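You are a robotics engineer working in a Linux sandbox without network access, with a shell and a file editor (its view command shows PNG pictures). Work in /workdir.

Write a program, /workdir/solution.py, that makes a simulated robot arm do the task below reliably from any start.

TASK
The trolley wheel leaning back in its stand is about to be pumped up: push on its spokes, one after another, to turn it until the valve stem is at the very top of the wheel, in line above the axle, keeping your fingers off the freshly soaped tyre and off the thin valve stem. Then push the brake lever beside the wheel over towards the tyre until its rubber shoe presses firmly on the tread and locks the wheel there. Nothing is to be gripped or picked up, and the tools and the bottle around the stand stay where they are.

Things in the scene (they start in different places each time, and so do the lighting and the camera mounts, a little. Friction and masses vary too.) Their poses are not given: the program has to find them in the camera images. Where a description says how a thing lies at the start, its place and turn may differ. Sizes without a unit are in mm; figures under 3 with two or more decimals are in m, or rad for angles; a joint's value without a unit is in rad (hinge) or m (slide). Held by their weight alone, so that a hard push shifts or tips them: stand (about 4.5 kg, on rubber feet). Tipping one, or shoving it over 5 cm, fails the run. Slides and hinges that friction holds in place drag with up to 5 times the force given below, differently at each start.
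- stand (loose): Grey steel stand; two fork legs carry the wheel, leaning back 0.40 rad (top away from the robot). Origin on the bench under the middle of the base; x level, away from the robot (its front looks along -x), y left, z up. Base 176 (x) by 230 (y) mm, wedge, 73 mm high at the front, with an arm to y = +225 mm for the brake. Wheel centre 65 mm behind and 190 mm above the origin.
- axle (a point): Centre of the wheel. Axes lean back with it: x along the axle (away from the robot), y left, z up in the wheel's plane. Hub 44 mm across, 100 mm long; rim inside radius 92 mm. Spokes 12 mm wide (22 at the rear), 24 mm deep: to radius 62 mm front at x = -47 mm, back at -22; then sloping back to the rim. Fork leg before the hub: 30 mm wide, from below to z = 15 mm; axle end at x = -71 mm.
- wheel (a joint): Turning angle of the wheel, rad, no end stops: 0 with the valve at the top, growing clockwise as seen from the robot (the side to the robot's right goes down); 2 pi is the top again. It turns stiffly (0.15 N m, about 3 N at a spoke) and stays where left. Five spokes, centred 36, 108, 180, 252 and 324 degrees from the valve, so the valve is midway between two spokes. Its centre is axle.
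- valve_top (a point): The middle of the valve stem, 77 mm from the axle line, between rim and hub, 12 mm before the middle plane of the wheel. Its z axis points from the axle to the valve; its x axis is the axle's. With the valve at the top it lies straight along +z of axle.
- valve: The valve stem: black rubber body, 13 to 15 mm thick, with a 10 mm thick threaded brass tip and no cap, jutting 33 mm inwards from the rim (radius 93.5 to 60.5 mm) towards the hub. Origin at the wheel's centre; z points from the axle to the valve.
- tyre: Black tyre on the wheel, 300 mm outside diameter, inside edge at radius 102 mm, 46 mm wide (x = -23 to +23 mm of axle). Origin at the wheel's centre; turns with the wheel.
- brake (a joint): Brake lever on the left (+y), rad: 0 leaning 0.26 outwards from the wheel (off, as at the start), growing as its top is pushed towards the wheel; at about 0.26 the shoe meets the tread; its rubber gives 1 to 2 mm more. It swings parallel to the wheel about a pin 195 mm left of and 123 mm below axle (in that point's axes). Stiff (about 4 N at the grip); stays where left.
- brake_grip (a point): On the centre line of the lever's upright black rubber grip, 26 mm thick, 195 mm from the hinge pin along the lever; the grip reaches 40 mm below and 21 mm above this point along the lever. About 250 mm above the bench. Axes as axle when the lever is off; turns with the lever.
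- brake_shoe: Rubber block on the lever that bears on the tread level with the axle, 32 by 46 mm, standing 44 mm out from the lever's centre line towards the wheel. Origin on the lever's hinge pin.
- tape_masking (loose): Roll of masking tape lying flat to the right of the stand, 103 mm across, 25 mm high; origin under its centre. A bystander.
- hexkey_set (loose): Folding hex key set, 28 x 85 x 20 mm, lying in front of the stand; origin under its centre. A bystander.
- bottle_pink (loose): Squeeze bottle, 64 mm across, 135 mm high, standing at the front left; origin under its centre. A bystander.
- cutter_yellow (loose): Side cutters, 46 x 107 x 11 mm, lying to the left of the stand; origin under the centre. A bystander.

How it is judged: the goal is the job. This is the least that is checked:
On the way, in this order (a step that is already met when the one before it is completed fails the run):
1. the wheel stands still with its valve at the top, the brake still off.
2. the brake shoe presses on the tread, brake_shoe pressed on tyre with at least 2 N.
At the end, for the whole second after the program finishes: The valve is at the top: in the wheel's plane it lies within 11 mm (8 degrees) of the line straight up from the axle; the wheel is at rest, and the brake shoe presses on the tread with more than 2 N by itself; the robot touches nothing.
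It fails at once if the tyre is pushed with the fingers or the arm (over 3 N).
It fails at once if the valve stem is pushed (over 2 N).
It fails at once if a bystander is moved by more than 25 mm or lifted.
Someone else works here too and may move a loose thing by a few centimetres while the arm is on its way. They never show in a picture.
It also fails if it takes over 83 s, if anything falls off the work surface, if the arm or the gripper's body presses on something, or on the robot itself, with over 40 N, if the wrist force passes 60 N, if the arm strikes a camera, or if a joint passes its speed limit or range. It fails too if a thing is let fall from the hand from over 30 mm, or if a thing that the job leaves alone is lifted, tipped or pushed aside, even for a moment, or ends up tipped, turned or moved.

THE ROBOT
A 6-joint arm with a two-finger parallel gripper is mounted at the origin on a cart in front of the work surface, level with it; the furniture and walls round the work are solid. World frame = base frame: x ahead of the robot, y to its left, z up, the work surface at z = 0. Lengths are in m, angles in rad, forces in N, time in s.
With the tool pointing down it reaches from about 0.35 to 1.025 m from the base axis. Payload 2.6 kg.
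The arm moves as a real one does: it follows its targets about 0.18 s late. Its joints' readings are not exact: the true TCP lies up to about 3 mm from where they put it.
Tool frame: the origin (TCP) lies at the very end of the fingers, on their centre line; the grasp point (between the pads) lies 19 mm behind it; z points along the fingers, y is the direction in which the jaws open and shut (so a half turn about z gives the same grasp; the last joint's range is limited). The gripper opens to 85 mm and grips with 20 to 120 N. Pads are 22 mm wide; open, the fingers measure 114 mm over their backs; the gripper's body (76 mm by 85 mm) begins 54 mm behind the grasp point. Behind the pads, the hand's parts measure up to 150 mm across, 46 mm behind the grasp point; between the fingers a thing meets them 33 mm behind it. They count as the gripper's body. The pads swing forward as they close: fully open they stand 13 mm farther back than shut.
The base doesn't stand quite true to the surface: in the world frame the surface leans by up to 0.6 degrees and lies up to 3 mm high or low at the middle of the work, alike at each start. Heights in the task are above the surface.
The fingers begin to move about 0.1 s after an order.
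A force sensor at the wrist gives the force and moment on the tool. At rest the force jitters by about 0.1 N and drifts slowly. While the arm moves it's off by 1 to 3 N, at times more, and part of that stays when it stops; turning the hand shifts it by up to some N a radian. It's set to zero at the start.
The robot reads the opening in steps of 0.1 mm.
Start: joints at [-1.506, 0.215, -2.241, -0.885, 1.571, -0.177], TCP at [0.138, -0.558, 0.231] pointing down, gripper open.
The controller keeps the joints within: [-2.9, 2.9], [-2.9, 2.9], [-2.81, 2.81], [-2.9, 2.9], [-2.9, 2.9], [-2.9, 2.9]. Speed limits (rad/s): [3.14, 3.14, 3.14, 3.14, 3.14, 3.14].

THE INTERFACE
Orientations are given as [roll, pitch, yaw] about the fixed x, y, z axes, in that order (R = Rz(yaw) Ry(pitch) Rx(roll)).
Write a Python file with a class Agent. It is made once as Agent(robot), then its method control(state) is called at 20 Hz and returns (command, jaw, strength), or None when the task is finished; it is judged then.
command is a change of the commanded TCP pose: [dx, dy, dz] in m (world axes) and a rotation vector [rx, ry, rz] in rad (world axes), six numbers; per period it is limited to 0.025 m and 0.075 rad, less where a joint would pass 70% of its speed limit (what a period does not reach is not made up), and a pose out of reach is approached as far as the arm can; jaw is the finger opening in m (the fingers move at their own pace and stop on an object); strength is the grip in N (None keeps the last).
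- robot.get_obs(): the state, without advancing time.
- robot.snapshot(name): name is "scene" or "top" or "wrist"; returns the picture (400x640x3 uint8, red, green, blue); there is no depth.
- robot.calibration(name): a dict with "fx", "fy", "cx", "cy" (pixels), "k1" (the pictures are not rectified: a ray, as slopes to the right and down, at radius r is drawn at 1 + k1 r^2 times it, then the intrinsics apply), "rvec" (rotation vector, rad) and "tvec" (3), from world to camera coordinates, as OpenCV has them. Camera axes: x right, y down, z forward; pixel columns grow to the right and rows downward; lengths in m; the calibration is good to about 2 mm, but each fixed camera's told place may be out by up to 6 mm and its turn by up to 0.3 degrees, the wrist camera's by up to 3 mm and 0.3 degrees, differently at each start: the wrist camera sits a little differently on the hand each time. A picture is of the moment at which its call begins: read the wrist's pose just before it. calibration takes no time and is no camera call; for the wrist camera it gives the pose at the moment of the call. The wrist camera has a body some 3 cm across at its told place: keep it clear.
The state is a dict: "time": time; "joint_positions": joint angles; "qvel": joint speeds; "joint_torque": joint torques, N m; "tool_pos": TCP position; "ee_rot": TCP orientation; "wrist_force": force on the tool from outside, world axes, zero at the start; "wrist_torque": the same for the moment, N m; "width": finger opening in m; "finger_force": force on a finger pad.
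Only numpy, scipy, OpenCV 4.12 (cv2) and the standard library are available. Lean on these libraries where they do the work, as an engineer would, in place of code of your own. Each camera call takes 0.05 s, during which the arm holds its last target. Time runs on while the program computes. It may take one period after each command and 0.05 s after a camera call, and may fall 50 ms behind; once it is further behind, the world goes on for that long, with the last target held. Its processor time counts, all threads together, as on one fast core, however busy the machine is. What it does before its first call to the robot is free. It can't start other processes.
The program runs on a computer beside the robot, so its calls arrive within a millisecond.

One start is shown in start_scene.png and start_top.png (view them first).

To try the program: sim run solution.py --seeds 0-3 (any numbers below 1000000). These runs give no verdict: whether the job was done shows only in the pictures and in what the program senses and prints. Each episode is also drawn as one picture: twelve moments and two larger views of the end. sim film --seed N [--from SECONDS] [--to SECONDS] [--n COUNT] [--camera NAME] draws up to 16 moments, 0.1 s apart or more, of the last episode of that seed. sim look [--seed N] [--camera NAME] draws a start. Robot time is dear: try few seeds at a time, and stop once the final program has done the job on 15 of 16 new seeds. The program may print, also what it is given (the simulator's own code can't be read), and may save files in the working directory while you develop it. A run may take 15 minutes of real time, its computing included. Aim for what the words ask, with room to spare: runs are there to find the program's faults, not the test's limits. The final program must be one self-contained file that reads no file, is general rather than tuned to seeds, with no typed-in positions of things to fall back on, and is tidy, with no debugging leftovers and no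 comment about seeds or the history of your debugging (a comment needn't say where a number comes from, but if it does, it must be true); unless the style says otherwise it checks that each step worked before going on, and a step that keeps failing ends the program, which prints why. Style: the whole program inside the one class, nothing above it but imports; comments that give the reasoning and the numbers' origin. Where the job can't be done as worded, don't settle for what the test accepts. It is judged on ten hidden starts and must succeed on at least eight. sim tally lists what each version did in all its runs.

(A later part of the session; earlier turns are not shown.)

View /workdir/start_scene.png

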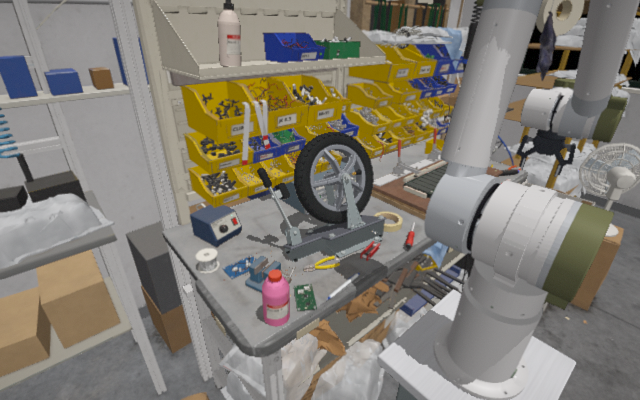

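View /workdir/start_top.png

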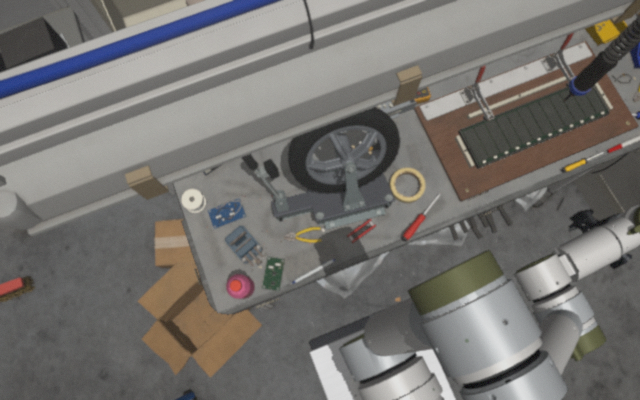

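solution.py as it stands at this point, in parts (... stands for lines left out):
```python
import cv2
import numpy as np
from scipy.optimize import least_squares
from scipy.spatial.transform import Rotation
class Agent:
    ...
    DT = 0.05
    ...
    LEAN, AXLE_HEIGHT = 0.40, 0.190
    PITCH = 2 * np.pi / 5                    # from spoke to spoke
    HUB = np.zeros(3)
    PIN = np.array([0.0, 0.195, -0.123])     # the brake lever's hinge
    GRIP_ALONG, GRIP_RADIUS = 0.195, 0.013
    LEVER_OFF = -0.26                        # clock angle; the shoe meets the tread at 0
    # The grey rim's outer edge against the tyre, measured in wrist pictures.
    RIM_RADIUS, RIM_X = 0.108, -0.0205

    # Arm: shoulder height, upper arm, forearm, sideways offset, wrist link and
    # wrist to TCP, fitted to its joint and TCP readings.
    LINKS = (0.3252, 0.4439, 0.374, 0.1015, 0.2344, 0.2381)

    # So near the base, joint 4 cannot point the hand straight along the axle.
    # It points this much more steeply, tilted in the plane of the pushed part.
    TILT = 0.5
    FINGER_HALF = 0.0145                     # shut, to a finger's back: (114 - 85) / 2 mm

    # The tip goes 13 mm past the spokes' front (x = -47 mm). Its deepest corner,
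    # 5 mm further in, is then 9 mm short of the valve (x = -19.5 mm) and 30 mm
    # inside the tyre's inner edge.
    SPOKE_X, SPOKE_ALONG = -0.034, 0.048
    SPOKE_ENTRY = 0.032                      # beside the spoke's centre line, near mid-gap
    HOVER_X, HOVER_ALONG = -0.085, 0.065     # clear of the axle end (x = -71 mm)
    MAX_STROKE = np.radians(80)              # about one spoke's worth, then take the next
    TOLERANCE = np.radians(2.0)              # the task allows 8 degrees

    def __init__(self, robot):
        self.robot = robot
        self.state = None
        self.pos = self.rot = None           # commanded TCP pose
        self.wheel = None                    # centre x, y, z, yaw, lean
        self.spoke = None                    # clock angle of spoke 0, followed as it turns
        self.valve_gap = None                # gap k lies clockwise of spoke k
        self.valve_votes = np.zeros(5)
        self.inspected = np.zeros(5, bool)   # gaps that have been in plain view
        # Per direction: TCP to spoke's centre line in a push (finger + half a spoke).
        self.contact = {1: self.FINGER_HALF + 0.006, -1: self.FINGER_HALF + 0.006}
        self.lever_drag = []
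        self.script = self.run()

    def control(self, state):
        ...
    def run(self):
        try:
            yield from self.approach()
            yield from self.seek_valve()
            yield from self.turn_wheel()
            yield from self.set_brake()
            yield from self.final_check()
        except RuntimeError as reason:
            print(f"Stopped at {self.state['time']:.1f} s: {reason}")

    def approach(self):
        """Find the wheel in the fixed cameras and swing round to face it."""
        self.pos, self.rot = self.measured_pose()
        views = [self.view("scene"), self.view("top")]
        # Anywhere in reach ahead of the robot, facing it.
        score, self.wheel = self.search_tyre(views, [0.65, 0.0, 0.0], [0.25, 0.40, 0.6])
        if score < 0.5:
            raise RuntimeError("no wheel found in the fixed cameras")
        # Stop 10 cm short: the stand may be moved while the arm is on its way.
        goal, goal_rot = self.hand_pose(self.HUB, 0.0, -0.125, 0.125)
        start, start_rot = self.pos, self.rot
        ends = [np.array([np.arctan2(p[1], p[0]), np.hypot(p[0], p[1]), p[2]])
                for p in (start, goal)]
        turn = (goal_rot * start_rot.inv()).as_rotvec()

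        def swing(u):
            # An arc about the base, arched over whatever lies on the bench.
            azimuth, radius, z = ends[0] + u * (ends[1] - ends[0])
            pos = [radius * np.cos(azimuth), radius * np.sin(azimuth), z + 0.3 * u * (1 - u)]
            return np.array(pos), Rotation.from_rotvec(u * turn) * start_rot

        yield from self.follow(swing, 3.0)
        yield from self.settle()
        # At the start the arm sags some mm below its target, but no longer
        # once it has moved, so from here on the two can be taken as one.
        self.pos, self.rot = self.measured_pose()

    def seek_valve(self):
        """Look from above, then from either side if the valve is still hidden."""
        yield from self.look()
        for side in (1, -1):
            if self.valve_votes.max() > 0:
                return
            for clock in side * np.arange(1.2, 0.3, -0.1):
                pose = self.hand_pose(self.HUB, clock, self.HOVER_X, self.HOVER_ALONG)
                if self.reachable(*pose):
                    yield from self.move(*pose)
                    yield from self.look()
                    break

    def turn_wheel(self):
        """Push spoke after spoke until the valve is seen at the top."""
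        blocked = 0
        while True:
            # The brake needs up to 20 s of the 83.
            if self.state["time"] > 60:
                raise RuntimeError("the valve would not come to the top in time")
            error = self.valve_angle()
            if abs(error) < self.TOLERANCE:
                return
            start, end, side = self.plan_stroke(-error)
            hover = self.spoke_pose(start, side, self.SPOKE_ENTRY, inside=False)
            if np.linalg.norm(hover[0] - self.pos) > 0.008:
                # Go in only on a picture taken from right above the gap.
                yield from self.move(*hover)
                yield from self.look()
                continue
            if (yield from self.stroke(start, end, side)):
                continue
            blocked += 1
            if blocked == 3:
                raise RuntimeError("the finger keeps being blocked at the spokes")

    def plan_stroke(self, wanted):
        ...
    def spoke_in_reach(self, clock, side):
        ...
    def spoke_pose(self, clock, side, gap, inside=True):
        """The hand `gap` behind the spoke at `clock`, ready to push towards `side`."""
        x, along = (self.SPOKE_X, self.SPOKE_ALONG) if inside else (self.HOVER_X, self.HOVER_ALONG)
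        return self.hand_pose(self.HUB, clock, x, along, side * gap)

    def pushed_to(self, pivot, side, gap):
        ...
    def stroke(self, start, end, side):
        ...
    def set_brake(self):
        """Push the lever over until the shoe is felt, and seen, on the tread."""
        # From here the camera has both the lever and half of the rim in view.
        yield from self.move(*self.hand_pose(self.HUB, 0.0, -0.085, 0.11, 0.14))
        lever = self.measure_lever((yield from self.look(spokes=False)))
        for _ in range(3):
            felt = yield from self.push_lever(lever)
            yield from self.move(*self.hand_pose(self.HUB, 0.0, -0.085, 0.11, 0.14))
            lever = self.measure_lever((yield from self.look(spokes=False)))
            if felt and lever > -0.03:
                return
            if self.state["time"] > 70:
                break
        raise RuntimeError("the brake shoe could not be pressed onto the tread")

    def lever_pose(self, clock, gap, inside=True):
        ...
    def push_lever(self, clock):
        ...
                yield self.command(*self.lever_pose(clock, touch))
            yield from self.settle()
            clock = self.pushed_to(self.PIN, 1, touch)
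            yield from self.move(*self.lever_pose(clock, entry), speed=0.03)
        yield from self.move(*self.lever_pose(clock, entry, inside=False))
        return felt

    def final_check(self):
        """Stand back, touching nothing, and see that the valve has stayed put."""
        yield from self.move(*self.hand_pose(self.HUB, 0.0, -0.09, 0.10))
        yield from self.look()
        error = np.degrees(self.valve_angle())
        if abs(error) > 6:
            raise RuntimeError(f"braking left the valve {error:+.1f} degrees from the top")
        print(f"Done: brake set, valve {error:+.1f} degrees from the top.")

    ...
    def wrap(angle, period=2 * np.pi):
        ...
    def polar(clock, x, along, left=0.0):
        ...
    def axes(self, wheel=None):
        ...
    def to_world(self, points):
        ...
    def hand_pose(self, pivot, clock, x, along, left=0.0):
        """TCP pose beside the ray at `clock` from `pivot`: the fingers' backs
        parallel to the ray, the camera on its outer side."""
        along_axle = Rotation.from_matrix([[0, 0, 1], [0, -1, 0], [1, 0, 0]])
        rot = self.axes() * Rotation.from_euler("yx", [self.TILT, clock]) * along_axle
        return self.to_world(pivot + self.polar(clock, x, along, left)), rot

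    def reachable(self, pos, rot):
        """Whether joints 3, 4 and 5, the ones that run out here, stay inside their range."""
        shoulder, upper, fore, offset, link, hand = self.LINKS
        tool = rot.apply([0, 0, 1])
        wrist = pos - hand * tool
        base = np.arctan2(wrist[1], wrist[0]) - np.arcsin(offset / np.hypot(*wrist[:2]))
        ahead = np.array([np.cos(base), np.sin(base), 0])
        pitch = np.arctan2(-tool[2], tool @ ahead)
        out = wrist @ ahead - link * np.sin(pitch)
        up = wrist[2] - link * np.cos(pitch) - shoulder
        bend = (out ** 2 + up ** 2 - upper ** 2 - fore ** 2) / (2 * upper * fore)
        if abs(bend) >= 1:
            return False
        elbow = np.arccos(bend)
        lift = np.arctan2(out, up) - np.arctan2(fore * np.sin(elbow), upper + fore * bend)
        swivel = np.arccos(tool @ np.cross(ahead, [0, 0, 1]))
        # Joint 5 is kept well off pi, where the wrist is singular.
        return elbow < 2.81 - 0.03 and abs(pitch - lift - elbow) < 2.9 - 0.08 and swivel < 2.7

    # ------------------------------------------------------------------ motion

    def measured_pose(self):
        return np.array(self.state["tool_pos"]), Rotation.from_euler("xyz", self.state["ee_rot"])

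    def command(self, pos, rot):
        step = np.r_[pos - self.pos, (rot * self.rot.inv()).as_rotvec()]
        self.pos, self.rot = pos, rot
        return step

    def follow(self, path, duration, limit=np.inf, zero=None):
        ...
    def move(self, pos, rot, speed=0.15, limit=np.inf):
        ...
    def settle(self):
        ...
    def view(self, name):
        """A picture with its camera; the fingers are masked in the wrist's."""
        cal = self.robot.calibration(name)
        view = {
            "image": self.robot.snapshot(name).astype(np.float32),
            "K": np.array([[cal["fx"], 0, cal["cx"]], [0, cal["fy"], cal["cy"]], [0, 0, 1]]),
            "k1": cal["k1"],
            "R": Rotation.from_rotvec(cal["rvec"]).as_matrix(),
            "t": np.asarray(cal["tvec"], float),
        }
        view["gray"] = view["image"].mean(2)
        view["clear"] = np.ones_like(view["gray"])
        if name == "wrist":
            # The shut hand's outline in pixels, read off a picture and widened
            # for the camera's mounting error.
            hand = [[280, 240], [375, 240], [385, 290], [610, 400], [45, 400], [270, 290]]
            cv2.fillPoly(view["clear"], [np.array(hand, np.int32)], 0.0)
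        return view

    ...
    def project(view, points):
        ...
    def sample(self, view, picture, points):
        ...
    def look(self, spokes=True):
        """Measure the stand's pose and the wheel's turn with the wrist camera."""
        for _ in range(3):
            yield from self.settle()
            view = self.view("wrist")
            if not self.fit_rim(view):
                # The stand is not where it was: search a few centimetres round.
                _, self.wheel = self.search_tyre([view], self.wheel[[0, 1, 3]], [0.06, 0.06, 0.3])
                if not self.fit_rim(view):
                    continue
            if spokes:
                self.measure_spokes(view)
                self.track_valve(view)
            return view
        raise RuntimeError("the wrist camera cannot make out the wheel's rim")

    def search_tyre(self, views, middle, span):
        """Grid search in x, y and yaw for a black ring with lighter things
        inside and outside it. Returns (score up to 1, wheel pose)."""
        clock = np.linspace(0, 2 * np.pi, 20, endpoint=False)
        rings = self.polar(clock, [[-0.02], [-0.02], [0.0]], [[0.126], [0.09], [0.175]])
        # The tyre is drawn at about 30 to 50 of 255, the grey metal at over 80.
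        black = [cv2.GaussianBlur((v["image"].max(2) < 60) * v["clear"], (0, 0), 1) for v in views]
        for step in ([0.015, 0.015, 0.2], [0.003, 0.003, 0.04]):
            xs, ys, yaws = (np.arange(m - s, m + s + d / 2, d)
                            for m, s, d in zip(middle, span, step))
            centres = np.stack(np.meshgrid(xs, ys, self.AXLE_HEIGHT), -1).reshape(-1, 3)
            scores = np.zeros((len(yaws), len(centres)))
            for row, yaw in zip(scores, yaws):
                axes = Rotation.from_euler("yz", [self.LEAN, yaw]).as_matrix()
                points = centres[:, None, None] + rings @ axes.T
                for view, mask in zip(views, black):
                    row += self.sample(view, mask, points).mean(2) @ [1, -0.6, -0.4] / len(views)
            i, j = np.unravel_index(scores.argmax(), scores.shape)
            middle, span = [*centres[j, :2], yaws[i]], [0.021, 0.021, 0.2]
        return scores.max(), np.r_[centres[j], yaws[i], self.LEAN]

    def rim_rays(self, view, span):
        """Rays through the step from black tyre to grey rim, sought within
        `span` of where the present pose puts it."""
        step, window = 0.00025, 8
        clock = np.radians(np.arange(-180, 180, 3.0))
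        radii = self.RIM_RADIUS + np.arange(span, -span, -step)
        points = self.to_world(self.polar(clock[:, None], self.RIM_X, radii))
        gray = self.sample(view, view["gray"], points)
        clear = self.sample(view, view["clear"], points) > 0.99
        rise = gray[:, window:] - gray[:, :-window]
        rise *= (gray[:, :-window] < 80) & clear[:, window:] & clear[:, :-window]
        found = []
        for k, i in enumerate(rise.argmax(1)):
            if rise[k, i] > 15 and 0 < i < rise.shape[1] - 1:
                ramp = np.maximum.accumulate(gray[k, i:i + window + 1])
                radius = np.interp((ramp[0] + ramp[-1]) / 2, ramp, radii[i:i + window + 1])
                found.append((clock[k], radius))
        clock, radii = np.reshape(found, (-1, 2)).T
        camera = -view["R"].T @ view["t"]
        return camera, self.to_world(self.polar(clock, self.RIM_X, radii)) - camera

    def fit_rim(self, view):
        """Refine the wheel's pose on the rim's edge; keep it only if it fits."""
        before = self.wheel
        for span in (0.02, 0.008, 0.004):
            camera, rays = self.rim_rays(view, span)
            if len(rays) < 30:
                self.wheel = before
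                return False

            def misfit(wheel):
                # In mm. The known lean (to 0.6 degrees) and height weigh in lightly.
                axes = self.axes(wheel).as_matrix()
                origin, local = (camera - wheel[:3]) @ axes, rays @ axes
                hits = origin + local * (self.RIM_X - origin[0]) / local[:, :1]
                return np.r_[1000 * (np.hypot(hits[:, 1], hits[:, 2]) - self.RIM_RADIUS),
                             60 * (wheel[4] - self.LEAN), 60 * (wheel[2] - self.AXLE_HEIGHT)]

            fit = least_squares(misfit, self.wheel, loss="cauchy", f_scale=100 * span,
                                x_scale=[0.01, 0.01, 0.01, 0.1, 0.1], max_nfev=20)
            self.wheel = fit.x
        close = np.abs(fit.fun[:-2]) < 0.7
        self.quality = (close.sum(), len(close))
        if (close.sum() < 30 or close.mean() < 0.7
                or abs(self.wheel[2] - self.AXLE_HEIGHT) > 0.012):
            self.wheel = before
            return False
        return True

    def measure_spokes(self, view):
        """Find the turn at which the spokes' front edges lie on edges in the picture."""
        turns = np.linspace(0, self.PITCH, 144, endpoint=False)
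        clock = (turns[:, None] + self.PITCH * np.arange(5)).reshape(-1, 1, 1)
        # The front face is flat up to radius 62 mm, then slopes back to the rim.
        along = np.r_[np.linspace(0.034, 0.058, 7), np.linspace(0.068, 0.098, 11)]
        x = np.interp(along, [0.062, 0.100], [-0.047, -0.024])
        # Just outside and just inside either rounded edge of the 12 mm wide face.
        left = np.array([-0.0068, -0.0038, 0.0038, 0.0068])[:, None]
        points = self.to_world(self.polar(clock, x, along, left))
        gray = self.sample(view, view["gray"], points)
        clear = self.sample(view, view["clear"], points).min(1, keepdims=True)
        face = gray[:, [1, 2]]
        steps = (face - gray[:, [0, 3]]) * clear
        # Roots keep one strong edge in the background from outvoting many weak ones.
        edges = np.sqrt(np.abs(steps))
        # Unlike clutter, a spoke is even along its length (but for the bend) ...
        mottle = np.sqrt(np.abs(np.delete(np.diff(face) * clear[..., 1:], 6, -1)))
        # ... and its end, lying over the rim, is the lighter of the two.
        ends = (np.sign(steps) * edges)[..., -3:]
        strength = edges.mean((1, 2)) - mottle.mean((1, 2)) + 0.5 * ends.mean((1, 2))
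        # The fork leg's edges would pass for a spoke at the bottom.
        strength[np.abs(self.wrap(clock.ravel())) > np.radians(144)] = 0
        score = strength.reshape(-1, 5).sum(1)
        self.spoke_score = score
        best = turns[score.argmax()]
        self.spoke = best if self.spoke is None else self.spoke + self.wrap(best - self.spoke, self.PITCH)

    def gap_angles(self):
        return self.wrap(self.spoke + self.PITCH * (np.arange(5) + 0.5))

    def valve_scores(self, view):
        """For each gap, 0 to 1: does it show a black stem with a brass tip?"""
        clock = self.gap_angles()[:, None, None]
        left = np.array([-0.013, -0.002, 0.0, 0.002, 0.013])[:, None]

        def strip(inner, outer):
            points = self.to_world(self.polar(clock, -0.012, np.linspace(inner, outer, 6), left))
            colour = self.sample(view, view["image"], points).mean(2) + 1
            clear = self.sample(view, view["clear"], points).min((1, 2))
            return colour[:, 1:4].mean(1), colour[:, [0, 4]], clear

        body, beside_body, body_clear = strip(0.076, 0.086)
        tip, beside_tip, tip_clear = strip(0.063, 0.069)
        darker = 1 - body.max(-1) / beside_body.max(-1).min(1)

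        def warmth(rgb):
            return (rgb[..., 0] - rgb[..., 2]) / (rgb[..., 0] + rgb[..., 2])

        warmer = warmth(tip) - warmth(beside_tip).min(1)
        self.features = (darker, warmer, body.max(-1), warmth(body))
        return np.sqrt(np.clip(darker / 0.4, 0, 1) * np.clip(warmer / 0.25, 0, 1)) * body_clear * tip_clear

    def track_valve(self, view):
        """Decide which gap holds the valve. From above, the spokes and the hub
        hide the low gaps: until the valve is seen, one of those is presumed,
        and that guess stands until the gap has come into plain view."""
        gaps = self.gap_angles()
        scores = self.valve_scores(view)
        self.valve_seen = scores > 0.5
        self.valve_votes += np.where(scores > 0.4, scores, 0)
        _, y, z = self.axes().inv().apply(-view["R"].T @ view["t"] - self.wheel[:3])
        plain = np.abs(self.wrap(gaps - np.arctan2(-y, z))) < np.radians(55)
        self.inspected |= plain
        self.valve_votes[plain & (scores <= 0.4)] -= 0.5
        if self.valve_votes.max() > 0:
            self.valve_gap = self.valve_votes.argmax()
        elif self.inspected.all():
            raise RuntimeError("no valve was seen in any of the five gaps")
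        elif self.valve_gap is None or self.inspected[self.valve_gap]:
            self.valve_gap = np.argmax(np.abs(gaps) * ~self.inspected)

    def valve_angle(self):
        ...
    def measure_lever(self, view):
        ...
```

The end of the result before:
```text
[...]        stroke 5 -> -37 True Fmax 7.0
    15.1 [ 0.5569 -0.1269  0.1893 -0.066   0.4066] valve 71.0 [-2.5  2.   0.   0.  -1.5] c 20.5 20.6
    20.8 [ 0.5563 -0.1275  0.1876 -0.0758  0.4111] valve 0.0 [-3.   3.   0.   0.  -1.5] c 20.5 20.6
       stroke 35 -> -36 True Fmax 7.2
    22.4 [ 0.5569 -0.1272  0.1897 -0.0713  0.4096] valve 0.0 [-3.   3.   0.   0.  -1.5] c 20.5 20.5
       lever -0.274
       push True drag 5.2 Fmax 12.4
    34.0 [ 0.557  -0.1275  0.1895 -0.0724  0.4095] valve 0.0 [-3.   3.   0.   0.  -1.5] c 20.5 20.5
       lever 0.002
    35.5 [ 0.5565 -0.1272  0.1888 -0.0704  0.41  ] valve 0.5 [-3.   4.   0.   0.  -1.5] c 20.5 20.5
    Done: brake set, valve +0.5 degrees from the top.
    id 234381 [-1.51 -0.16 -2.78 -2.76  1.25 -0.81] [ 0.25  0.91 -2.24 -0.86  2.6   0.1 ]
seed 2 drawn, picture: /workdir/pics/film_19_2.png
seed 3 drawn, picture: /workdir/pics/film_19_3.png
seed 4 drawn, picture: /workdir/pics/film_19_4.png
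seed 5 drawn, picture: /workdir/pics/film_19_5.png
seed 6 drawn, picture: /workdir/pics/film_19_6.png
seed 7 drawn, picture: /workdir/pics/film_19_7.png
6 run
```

```bash
cd /workdir; cat > dev/t3.py <<'E'
import sys,pickle,glob,time,numpy as np,cv2
sys.path.insert(0,'/workdir')
from solution import Agent
np.set_printoptions(precision=4,suppress=True,linewidth=200)
class Rb:
    def calibration(s,n): return s.d['cal']
    def snapshot(s,n): return s.d['im']
log,pics=pickle.load(open('dev/r_8184101.pk','rb'))
r=Rb();a=Agent(r);ims=[]
for k in(-3,-1,3,-4):
    a.wheel=pics[-4]['wheel'];r.d=pics[k];v=a.view('wrist')
    cam,rays=a.rim_rays(v,.02);im=cv2.resize(pics[k]['im'],None,fx=1.5,fy=1.5)
    for u in a.project(v,cam+rays): cv2.circle(im,tuple((u*1.5).astype(int).tolist()),2,(255,0,0),-1)
    cv2.drawContours(im,cv2.findContours(cv2.resize((v['clear']<.5).astype(np.uint8),None,fx=1.5,fy=1.5),0,1)[0],-1,(0,255,0))
    print(a.fit_rim(v),a.wheel,a.quality);ims.append(im)
cv2.imwrite('dev/a.png',np.vstack([np.hstack(ims[:2]),np.hstack(ims[2:])])[...,::-1])
E
python3 dev/t3.py
```

View /workdir/dev/a.png

```text
True [ 0.5927 -0.07    0.195   0.0533  0.4264] (np.int64(51), 60)
True [ 0.5976 -0.0779  0.1863  0.0249  0.4091] (np.int64(87), 88)
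True [ 0.5983 -0.077   0.1872  0.0293  0.4031] (np.int64(90), 90)
True [ 0.5977 -0.0786  0.1856  0.0207  0.4108] (np.int64(91), 93)
```

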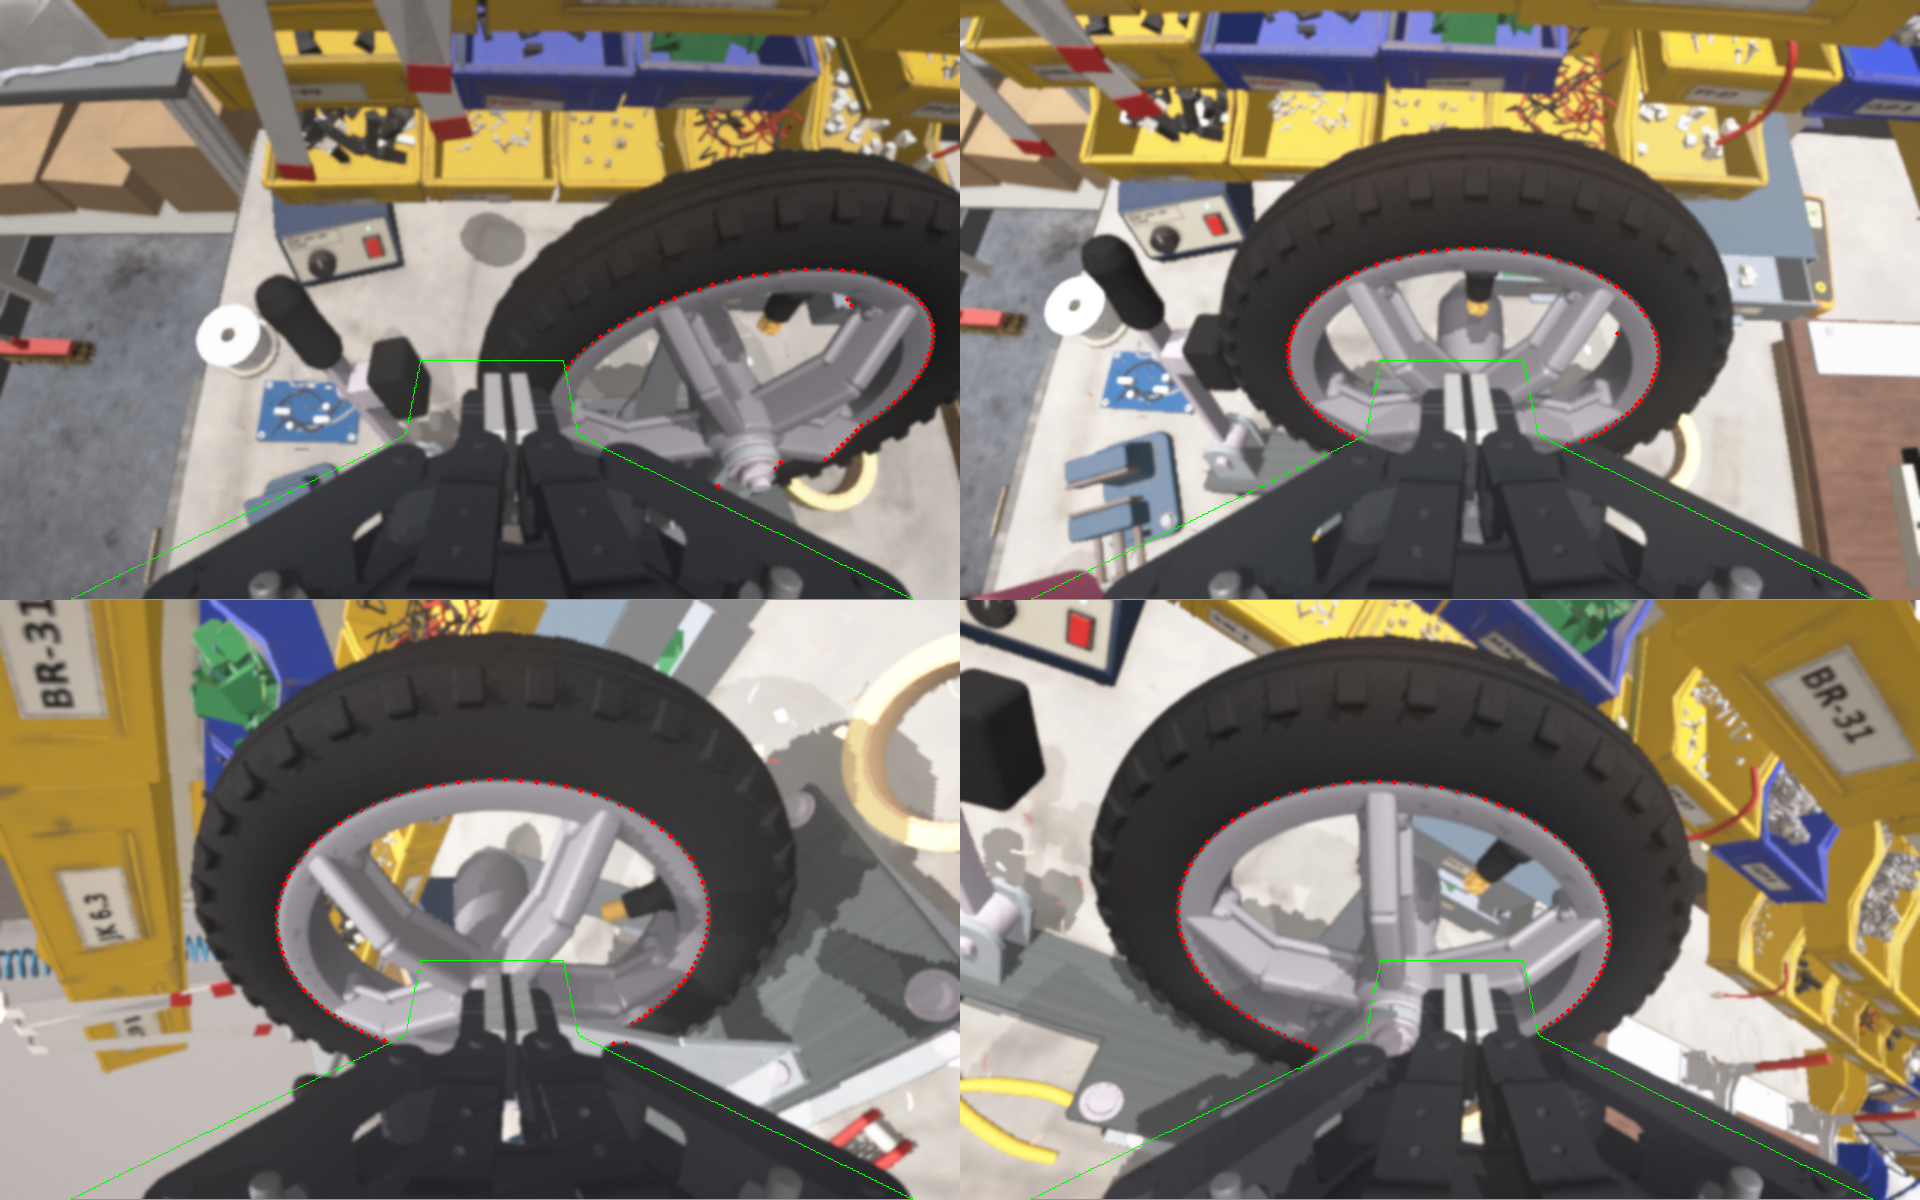

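```bash
cd /workdir; cat > dev/t4.py <<'E'
import sys,pickle,glob,time,numpy as np,cv2
sys.path.insert(0,'/workdir')
from solution import Agent
np.set_printoptions(precision=3,suppress=True,linewidth=200)
class Rb:
    def calibration(s,n): return s.d['cal']
    def snapshot(s,n): return s.d['im']
for f in sorted(glob.glob('dev/r_*.pk')):
    log,pics=pickle.load(open(f,'rb'));r=Rb();a=Agent(r);V=[]
    for k in(0,1): r.d=pics[k];V.append(a.view(pics[k]['name']))
    s,w=a.search_tyre(V,[.65,0,0],[.25,.4,.6]); print(f,'%.2f'%s,pics[2]['wheel'][:4],(w-pics[2]['wheel'])[[0,1,3]],end=' ')
    for k in(2,-1):
        r.d=pics[k];a.wheel=pics[k]['wheel']
        try: print('%.3f'%a.measure_lever(a.view('wrist')),end=' ')
        except RuntimeError: print('x',end=' ')
    print()
E
python3 dev/t4.py
cat > dev/t5.py <<'E'
import sys,numpy as np
sys.path.insert(0,'/workdir')
from solution import Agent
a=Agent(None)
def win(side):
    c=np.arange(-100,101,5);ok=[a.spoke_in_reach(np.radians(x),side) for x in c]
    return ''.join('#' if o else '.' for o in ok)
for x,y,yaw in [(.556,-.127,-.07),(.55,-.08,-.15),(.55,-.08,.2),(.53,-.08,-.1),(.53,-.12,0),(.53,-.1,.2),(.51,-.1,0),(.66,-.16,.25)]:
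    a.wheel=np.array([x,y,.188,yaw,.407]);print(x,y,yaw)
    for t in(.5,.6,.7,.8):
        a.TILT=t
        print('  ',t,win(1),win(-1),[int(a.reachable(*p)) for p in (a.hand_pose(a.HUB,0,-.125,.125),a.hand_pose(a.HUB,0,-.09,.1),a.lever_pose(-.26,.04,False),a.lever_pose(-.26,.04),a.lever_pose(0.03,.025),a.lever_pose(0,.04,False))])
E
python3 dev/t5.py
```

```text
dev/r_12231899.pk 0.84 [ 0.609 -0.138  0.19   0.056] [-0.005  0.002 -0.016] -0.248 0.004 
dev/r_14094509.pk 0.93 [ 0.593 -0.133  0.188 -0.01 ] [ 0.002 -0.    -0.07 ] -0.248 -0.212 
dev/r_14244226.pk 0.89 [ 0.599 -0.101  0.188  0.183] [-0.004  0.001  0.017] -0.254 0.004 
dev/r_234381.pk 0.85 [ 0.556 -0.127  0.189 -0.071] [ 0.003  0.    -0.089] -0.252 -0.002 
dev/r_4550548.pk 0.91 [ 0.606 -0.088  0.19  -0.017] [ 0.004  0.006 -0.063] -0.248 -0.004 
dev/r_5804023.pk 0.84 [ 0.627 -0.132  0.189  0.152] [-0.008  0.008  0.008] -0.252 0.006 
dev/r_6425774.pk 0.89 [ 0.599 -0.101  0.188  0.183] [-0.004  0.001  0.017] -0.254 0.036 
dev/r_7734631.pk 0.90 [ 0.588 -0.106  0.187 -0.122] [ 0.004  0.006 -0.118] -0.269 0.008 
dev/r_8184101.pk 0.90 [ 0.598 -0.078  0.186  0.024] [-0.012  0.011 -0.064] -0.260 -0.004 
0.556 -0.127 -0.07
   0.5 ...............######################.... ............######################....... [1, 1, 1, 1, 1, 1]
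   0.6 ............########################..... ..........#########################...... [1, 1, 1, 1, 1, 1]
   0.7 ..........##########################..... ........###########################...... [1, 1, 1, 1, 1, 1]
   0.8 ........############################..... ......#############################...... [1, 1, 1, 1, 1, 1]
0.55 -0.08 -0.15
   0.5 .............#####....................... ...........######........................ [0, 1, 1, 1, 1, 1]
   0.6 .........################................ .......###############................... [1, 1, 1, 1, 1, 1]
   0.7 .......###########################....... .....##########################.......... [1, 1, 1, 1, 1, 1]
   0.8 ......##############################..... ...################################...... [1, 1, 1, 1, 1, 1]
0.55 -0.08 0.2
   0.5 .......................#############..... ..................#################...... [1, 1, 1, 1, 1, 1]
   0.6 .....................################.... ...............####################...... [1, 1, 1, 1, 1, 1]
   0.7 ..................###################.... ...........########################...... [1, 1, 1, 1, 1, 1]
   0.8 ................######################... .........##########################...... [1, 1, 1, 1, 1, 1]
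0.53 -0.08 -0.1
   0.5 ......................................... ......................................... [0, 0, 1, 1, 1, 1]
   0.6 ......................................... ..........##............................. [1, 1, 1, 1, 1, 1]
   0.7 .........###......##################..... .......############################...... [1, 1, 1, 1, 1, 1]
   0.8 .......#############################..... .....##############################...... [1, 1, 1, 1, 1, 1]
0.53 -0.12 0
   0.5 ..............................######..... ...........................#######....... [0, 0, 1, 1, 1, 1]
   0.6 .......................#############..... ...................################...... [1, 1, 1, 1, 1, 1]
   0.7 ...................#################..... ..........##..#####################...... [1, 1, 1, 1, 1, 1]
   0.8 ................#####################.... ........###########################...... [1, 1, 1, 1, 1, 1]
0.53 -0.1 0.2
   0.5 .........................############.... .....................##############...... [1, 1, 0, 1, 1, 0]
   0.6 ......................###############.... ..................#################...... [1, 1, 0, 1, 1, 0]
   0.7 ....................##################... ................###################...... [1, 1, 1, 1, 1, 1]
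   0.8 ..................#####################.. ..............#####################...... [1, 1, 1, 1, 1, 1]
0.51 -0.1 0
   0.5 ......................................... ......................................... [0, 0, 1, 1, 1, 1]
   0.6 ............................########..... ..........................#########...... [1, 0, 1, 1, 1, 1]
   0.7 .......................#############..... ....................###############...... [1, 1, 1, 1, 1, 1]
   0.8 ...................##################.... ................###################...... [1, 1, 1, 1, 1, 1]
0.66 -0.16 0.25
   0.5 ...........#########################..... ........###########################...... [1, 1, 1, 1, 1, 1]
   0.6 ..........###########################.... ........###########################...... [1, 1, 1, 1, 1, 1]
   0.7 .........############################.... .......############################...... [1, 1, 1, 1, 1, 1]
   0.8 ........##############################... .......############################...... [1, 1, 1, 1, 1, 1]
```

```bash
cd /workdir; python3 - <<'E'
s=open('solution.py').read()
def rep(a,b,new):
    global s
    i=s.index(a); j=s.index(b,i); s=s[:i]+new+s[j:]
def sub(a,b):
    global s
    assert a in s,a
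    s=s.replace(a,b)
rep('    # So near the base, joint 4','    SPOKE_ENTRY','''    # So near the base, joint 4 cannot point the hand straight along the axle.
    # It points more steeply by one of these, tilted in the plane of the pushed
    # part, so that the finger's back still lies flat against it.
    TILTS = (0.5, 0.6, 0.7, 0.8)
    FINGER_HALF = 0.0145                     # shut, to a finger's back: (114 - 85) / 2 mm

    # The fingertip's deepest corner goes 18 mm past the spokes' front
    # (x = -47 mm). That is 9 mm short of the valve (x = -19.5 mm), and some
    # 3 cm inside the tyre's inner edge.
    SPOKE_X, SPOKE_ALONG = -0.029, 0.048
''')
sub('''        self.spoke = None  ''','''        self.tilt = self.TILTS[0]
        self.spoke = None  ''')
sub('[self.TILT, clock]','[self.tilt, clock]')
sub('''        self.lever_drag = []
''','''        self.lever_drag = []                 # forces felt over the lever's free travel
        self.progress = 0.0                  # how far along its path the last motion got
''')
sub('''        self.valve_votes = np.zeros(5)
''','''        self.valve_votes = np.zeros(5)
        self.valve_seen = False              # in the latest picture
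''')
sub("        self.valve_seen = scores > 0.5\n","")
sub('''            self.valve_gap = np.argmax(np.abs(gaps) * ~self.inspected)
''','''            self.valve_gap = np.argmax(np.abs(gaps) * ~self.inspected)
        self.valve_seen = scores[self.valve_gap] > 0.4
''')
sub('''        x, along = (self.SPOKE_X, self.SPOKE_ALONG) if inside else (self.HOVER_X, self.HOVER_ALONG)
        return self.hand_pose(self.HUB, clock, x, along, side * gap)
''','''        if not inside:
            return self.hand_pose(self.HUB, clock, self.HOVER_X, self.HOVER_ALONG, side * gap)
        # The tilt puts a corner of the 22 mm wide pads deeper than the TCP.
        x = self.SPOKE_X - 0.011 * np.sin(self.tilt)
        return self.hand_pose(self.HUB, clock, x, self.SPOKE_ALONG, side * gap)
''')
sub('''        # Stop 10 cm short: the stand may be moved while the arm is on its way.
''','''        self.choose_tilt()
        # Stop 10 cm short of the tyre: the stand may be moved while the arm is on its way.
''')
rep('''        yield from self.follow(swing''','    def seek_valve','''        yield from self.follow(swing, 3.0)

''')
rep('''            error = self.valve_angle()
            if abs(error) < self.TOLERANCE:''','''            if (yield from self.stroke''','''            error = self.valve_angle()
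            if abs(error) < self.TOLERANCE:
                if self.is_at(*self.front_pose()) and self.valve_seen:
                    return view
                yield from self.move(*self.front_pose())
                view = yield from self.look()
                continue
            start, end, side = self.plan_stroke(-error)
            hover = self.spoke_pose(start, side, self.SPOKE_ENTRY, inside=False)
            if not self.is_at(*hover):
                # Go in only on a picture taken from right above the gap.
                yield from self.move(*hover)
                yield from self.look()
                continue
''')
sub("                    return view\n","                    return\n"); sub("                view = yield from self.look()\n                continue","                yield from self.look()\n                continue")
rep('''        # From here the camera has both''','''            if felt and lever''','''        lever = self.measure_lever(self.view("wrist"))
        for _ in range(3):
            felt = yield from self.push_lever(lever)
            yield from self.move(*self.front_pose())
            yield from self.look()
            lever = self.measure_lever(self.view("wrist"))
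''')
rep('    def final_check','        error = np.degrees','''    def final_check(self):
        """The hand stands back, touching nothing; the valve must have stayed put."""
''')
sub("yield from self.final_check()","self.final_check()")
sub('''    def reachable(self''','''    def front_pose(self):
        """Before the wheel, with the rim, the top gap and the lever all in view."""
        return self.hand_pose(self.HUB, 0.0, -0.09, 0.09)

    def choose_tilt(self):
        """Steepen the hand until the arm reaches the lever and a span of the
        wheel that always holds a spoke (75 degrees, right of the top)."""
        for self.tilt in (tilt for tilt in self.TILTS if tilt >= self.tilt):
            poses = [self.front_pose()] + [self.lever_pose(clock, 0.04, inside)
                                           for clock in (self.LEVER_OFF, 0.0)
                                           for inside in (True, False)]
            if (all(self.reachable(*pose) for pose in poses)
                    and all(self.spoke_in_reach(clock, side)
                            for clock in np.radians([-5, 20, 45, 70]) for side in (1, -1))):
                return

    def reachable(self''')
sub('''    def command(self''','''    def is_at(self, pos, rot):
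        return np.linalg.norm(pos - self.pos) < 0.008 and (rot * self.rot.inv()).magnitude() < 0.08

    def command(self''')
rep('    def look(','    def search_tyre','''    def look(self):
        """Measure the stand's pose and the wheel's turn with the wrist camera."""
        for _ in range(3):
            yield from self.settle()
            # Commands are only changes, so their sum must be kept true. It starts
            # 5 mm out, as the arm sags below its target until it first moves.
            if np.linalg.norm(self.state["tool_pos"] - self.pos) > 0.004:
                self.pos, self.rot = self.measured_pose()
            view = self.view("wrist")
            if self.locate_wheel(view):
                self.measure_spokes(view)
                self.track_valve(view)
                self.choose_tilt()
                return
        raise RuntimeError("the wrist camera cannot make out the wheel's rim")

    def locate_wheel(self, view):
        if self.fit_rim(view):
            return True
        # The stand is not where it was: search a few centimetres round.
        _, self.wheel = self.search_tyre([view], self.wheel[[0, 1, 3]], [0.06, 0.06, 0.3])
        return self.fit_rim(view)

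''')
rep('        if (close.sum() < 30','            self.wheel = before\n            return False\n        return True','''        # A true fit has some 90 points on the circle and few off it.
        if (close.sum() < 60 or close.mean() < 0.85
                or abs(self.wheel[2] - self.AXLE_HEIGHT) > 0.012
                or abs(self.wheel[4] - self.LEAN) > 0.04):
''')
sub("for span in (0.02, 0.008, 0.004):","for span in (0.02, 0.012, 0.006, 0.004):")
open('solution.py','w').write(s)
E
cat > dev/t6.py <<'E'
import sys,pickle,glob,time,numpy as np,cv2
sys.path.insert(0,'/workdir')
from solution import Agent
np.set_printoptions(precision=3,suppress=True,linewidth=200)
class Rb:
    def calibration(s,n): return s.d['cal']
    def snapshot(s,n): return s.d['im']
rng=np.random.default_rng(0);res=[];Q=[];SP=[];T=[];Fs=[]
for f in sorted(glob.glob('dev/r_*.pk')):
    if '14094509' in f or '14244226' in f: continue
    log,pics=pickle.load(open(f,'rb'));r=Rb();a=Agent(r)
    L=[p for p in pics if 'wheel' in p]
    k=int(round(a.wrap(L[-1]['valve']-L[-1]['spoke']-a.PITCH/2)/a.PITCH))%5
    for p in L:
        r.d=p;v=a.view('wrist');a.wheel=p['wheel']
        cam=a.axes().inv().apply(-v['R'].T@v['t']-a.wheel[:3])
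        if cam[1]>.12 and cam[2]>.22: continue
        ok=a.fit_rim(v);Q.append((ok,*a.quality));w=a.wheel.copy()
        a.spoke=p['spoke'];a.measure_spokes(v);sc=a.spoke_score;SP.append((sc.max(),np.roll(sc,-sc.argmax())[10:-10].max()))
        S=a.valve_scores(v);off=np.degrees(np.abs(a.wrap(a.gap_angles()-np.arctan2(-cam[1],cam[2]))))
        T.append((off[k],S[k],a.features[0][k],a.features[1][k],a.features[2][k]));Fs+=[(S[j],off[j],a.features[0][j],a.features[1][j],a.features[2][j]) for j in range(5) if j!=k]
        for i in range(4):
            a.wheel=w+rng.uniform(-1,1,5)*[.04,.04,0,.2,0]
            ok=a.locate_wheel(v); ok=ok or a.locate_wheel(v)
            res.append((ok,np.abs(a.wheel-w)[:3].max()))
res=np.array(res);print('n',len(res),'rejected',(res[:,0]==0).sum(),'worst accepted',np.sort(res[res[:,0]==1,1])[-5:])
Q=np.array(Q);print(Q[:,0].mean(),np.sort(Q[:,1])[:6],np.sort(Q[:,1]/Q[:,2])[:6])
SP=np.array(SP);print(SP[np.argsort(SP[:,0]/SP[:,1])[:6]])
T=np.array(T);print(T[np.argsort(T[:,0])][:60]);Fs=np.array(Fs);print(Fs[np.argsort(-Fs[:,0])[:8]])
t=time.time();a.choose_tilt();print(time.time()-t)
E
python3 dev/t6.py
```

```text
n 204 rejected 0 worst accepted [0. 0. 0. 0. 0.]
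1.0 [84 85 86 86 87 87] [0.966 0.967 0.967 0.968 0.968 0.977]
[[6.056 5.16 ]
 [6.288 5.27 ]
 [8.351 6.083]
 [6.763 4.623]
 [6.741 4.485]
 [8.079 5.068]]
[[  0.978   1.      0.639   0.291  47.086]
 [  1.199   1.      0.559   0.347  47.145]
 [  1.546   1.      0.682   0.256  53.078]
 [  2.498   1.      0.77    0.3    43.84 ]
 [  2.6     0.942   0.52    0.222  61.12 ]
 [  2.61    1.      0.665   0.3    44.627]
 [  3.118   1.      0.597   0.254  57.656]
 [ 10.554   1.      0.48    0.269  72.882]
 [ 27.659   1.      0.467   0.332  78.584]
 [ 28.057   1.      0.598   0.32   51.49 ]
 [ 28.411   1.      0.461   0.279  76.136]
 [ 28.582   1.      0.653   0.338  47.198]
 [ 28.582   1.      0.743   0.506  33.238]
 [ 28.847   1.      0.771   0.399  39.478]
 [ 28.883   1.      0.621   0.342  70.409]
 [ 28.961   1.      0.659   0.295  68.899]
 [ 29.18    1.      0.73    0.361  48.425]
 [ 29.25    1.      0.521   0.362  64.169]
 [ 29.285   1.      0.662   0.369  36.922]
 [ 29.518   1.      0.54    0.374  62.312]
 [ 29.597   1.      0.733   0.404  50.006]
 [ 29.668   1.      0.631   0.332  54.286]
 [ 29.902   1.      0.721   0.293  58.741]
 [ 30.206   1.      0.476   0.329  78.532]
 [ 40.743   1.      0.529   0.378  65.524]
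 [ 46.285   1.      0.552   0.394  53.302]
 [ 47.259   1.      0.451   0.349  79.712]
 [ 62.669   0.826   0.273   0.389  58.344]
 [ 71.307   1.      0.463   0.369  49.671]
 [ 98.173   0.     -0.109   0.001  74.2  ]
 [100.108   0.     -0.261  -0.001 143.811]
 [100.272   0.     -0.359   0.001 111.026]
 [100.49    0.     -0.269   0.001 116.938]
 [100.936   0.     -0.237   0.002 101.863]
 [100.963   0.      0.082   0.001  97.464]
 [100.989   0.     -0.46   -0.001 134.3  ]
 [101.031   0.     -0.568  -0.005 129.023]
 [101.314   0.     -0.392   0.008 112.016]
 [101.326   0.     -0.404   0.001  98.666]
 [101.687   0.      0.029   0.     94.895]
 [101.788   0.     -0.234   0.    109.287]
 [102.075   0.     -0.444   0.001 144.747]
 [104.04    0.     -0.538   0.035 163.371]
 [104.353   0.     -0.02   -0.001 123.049]
 [110.605   0.     -0.446  -0.    123.872]
 [115.856   0.     -0.331   0.    145.771]
 [116.248   0.     -0.4     0.001 142.61 ]
 [135.127   0.     -0.376   0.    148.747]
 [140.778   0.     -0.375   0.001 190.013]
 [142.596   0.     -0.362   0.053 167.396]
 [174.398   0.      0.667  -0.009  67.586]]
[[  0.439  39.96    0.243   0.079 121.303]
 [  0.288  81.331   0.057   0.146  83.239]
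 [  0.239  25.715   0.17    0.034 147.311]
 [  0.133  26.173   0.164   0.011 129.593]
 [  0.127  24.741   0.019   0.085 220.132]
 [  0.108  44.341   0.011   0.108 201.812]
 [  0.097  43.589   0.396   0.002  98.114]
 [  0.076  42.098   0.222   0.003 164.448]]
0.0026979446411132812
```

```bash
cd /workdir; cat > dev/t7.py <<'E'
import sys,pickle,glob,time,numpy as np,cv2
sys.path.insert(0,'/workdir')
from solution import Agent
np.set_printoptions(precision=1,suppress=True,linewidth=200)
class Rb:
    def calibration(s,n): return s.d['cal']
    def snapshot(s,n): return s.d['im']
out=[]
for f in sorted(glob.glob('dev/r_*.pk')):
    log,pics=pickle.load(open(f,'rb'));r=Rb();a=Agent(r)
    for p in [p for p in pics if 'wheel' in p]:
        r.d=p;v=a.view('wrist');a.wheel=p['wheel']
        cam=a.axes().inv().apply(-v['R'].T@v['t']-a.wheel[:3])
        if cam[1]>.12 and cam[2]>.22: continue
        a.spoke=p['spoke'];a.measure_spokes(v);sc=np.roll(a.spoke_score,72-a.spoke_score.argmax())
        o=sc.copy();o[62:83]=-9
        out.append(((o.max()-np.median(sc))/(sc.max()-np.median(sc)),f,p['t'],(o.argmax()-72)/2,cam*1e3,sc,p['im'],np.degrees(a.spoke-p['spoke'])))
out.sort(key=lambda x:-x[0]);ims=[]
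print(len(out),'max change',max(abs(o[7]) for o in out))
for o in out[:6]:
    print('%.2f'%o[0],*o[1:5]);im=o[6].copy()
    cv2.polylines(im,[np.c_[np.arange(144)*4+30,380-o[5]*15].astype(np.int32)],False,(255,0,0),2);ims.append(im)
cv2.imwrite('dev/a.png',np.vstack([np.hstack(ims[:3]),np.hstack(ims[3:])])[...,::-1])
E
python3 dev/t7.py
```

View /workdir/dev/a.png

```text
78 max change 0.0
0.86 dev/r_234381.pk 35.4667 6.5 [-178.3    8.3  236.8]
0.85 dev/r_8184101.pk 36.7083 5.5 [-181.9   15.6  247.1]
0.74 dev/r_8184101.pk 4.0083 -5.5 [-230.2   23.6  263. ]
0.68 dev/r_7734631.pk 36.4583 8.0 [-179.7    8.2  238.2]
0.67 dev/r_7734631.pk 4.0083 7.5 [-215.7   24.   268.8]
0.63 dev/r_12231899.pk 31.75 -7.0 [-177.9    8.4  236.3]
```

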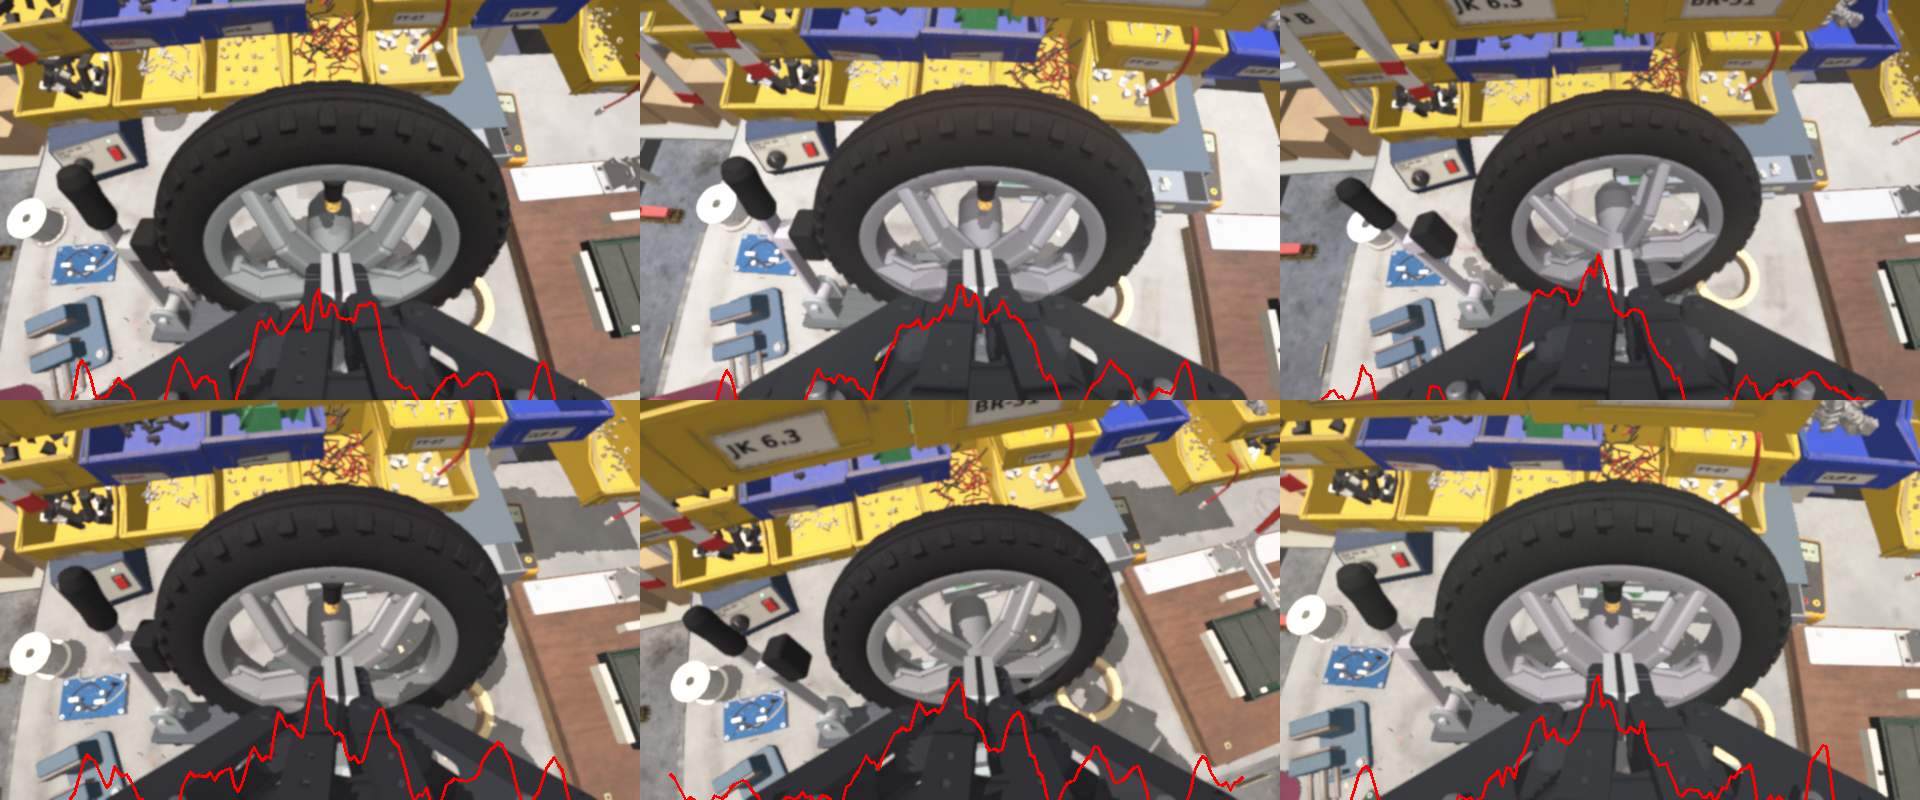

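```bash
cd /workdir; python3 - <<'E'
s=open('solution.py').read()
def sub(a,b):
    global s
    assert a in s,a
    s=s.replace(a,b)
sub('''        edges = np.sqrt(np.abs(steps))
''','''        # The edge away from the camera is an outline; the near one only a crease.
        aside = np.sin(self.camera_clock(view) - clock) * np.array([-1, 1])[:, None]
        edges = np.sqrt(np.abs(steps)) * (1 + np.clip(1.5 * aside, -0.7, 0.7))
''')
sub('''        score = strength.reshape(-1, 5).sum(1)
''','''        # A valve seen midway between two spokes counts as one more good spoke.
        valve = self.valve_scores(view, clock.ravel() + self.PITCH / 2)
        score = strength.reshape(-1, 5).sum(1) + 3 * valve.reshape(-1, 5).max(1)
''')
sub('''    def valve_scores(self, view):
        """For each gap, 0 to 1: does it show a black stem with a brass tip?"""
        clock = self.gap_angles()[:, None, None]
''','''    def camera_clock(self, view):
        _, y, z = self.axes().inv().apply(view["place"] - self.wheel[:3])
        return np.arctan2(-y, z)

    def valve_scores(self, view, clock):
        """For each clock angle, 0 to 1: is there a black stem with a brass tip?"""
        clock = clock[:, None, None]
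''')
sub('''        _, y, z = self.axes().inv().apply(-view["R"].T @ view["t"] - self.wheel[:3])
        plain = np.abs(self.wrap(gaps - np.arctan2(-y, z))) < np.radians(55)''','''        plain = np.abs(self.wrap(gaps - self.camera_clock(view))) < np.radians(55)''')
sub('''        scores = self.valve_scores(view)
        self.valve_votes += np.where(scores > 0.4, scores, 0)
''','''        # In trials a valve in view scored over 0.8, an empty gap under 0.45.
        seen = self.valve_scores(view, gaps) > 0.6
''')
sub("        self.valve_votes[plain & (scores <= 0.4)] -= 0.5\n","        self.valve_votes += seen - 0.5 * (plain & ~seen)\n")
sub("scores[self.valve_gap] > 0.4","seen[self.valve_gap]")
sub('''        view["gray"] = view''','''        view["place"] = -view["R"].T @ view["t"]
        view["gray"] = view''')
sub('''        camera = -view["R"].T @ view["t"]
        return camera, self.to_world(self.polar(clock, self.RIM_X, radii)) - camera''','''        return self.to_world(self.polar(clock, self.RIM_X, radii)) - view["place"]''')
sub("camera, rays = self.rim_rays","rays = self.rim_rays")
sub("(camera - wheel[:3]) @ axes",'(view["place"] - wheel[:3]) @ axes')
open('solution.py','w').write(s)
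E
python3 dev/t7.py
```

```text
78 max change 4.5
0.92 dev/r_8184101.pk 4.0083 6.5 [-230.2   23.6  263. ]
0.85 dev/r_234381.pk 35.4667 -5.5 [-178.3    8.3  236.8]
0.81 dev/r_8184101.pk 36.7083 -5.5 [-181.9   15.6  247.1]
0.71 dev/r_12231899.pk 31.75 -6.0 [-177.9    8.4  236.3]
0.69 dev/r_7734631.pk 36.4583 5.5 [-179.7    8.2  238.2]
0.58 dev/r_7734631.pk 4.0083 21.5 [-215.7   24.   268.8]
```

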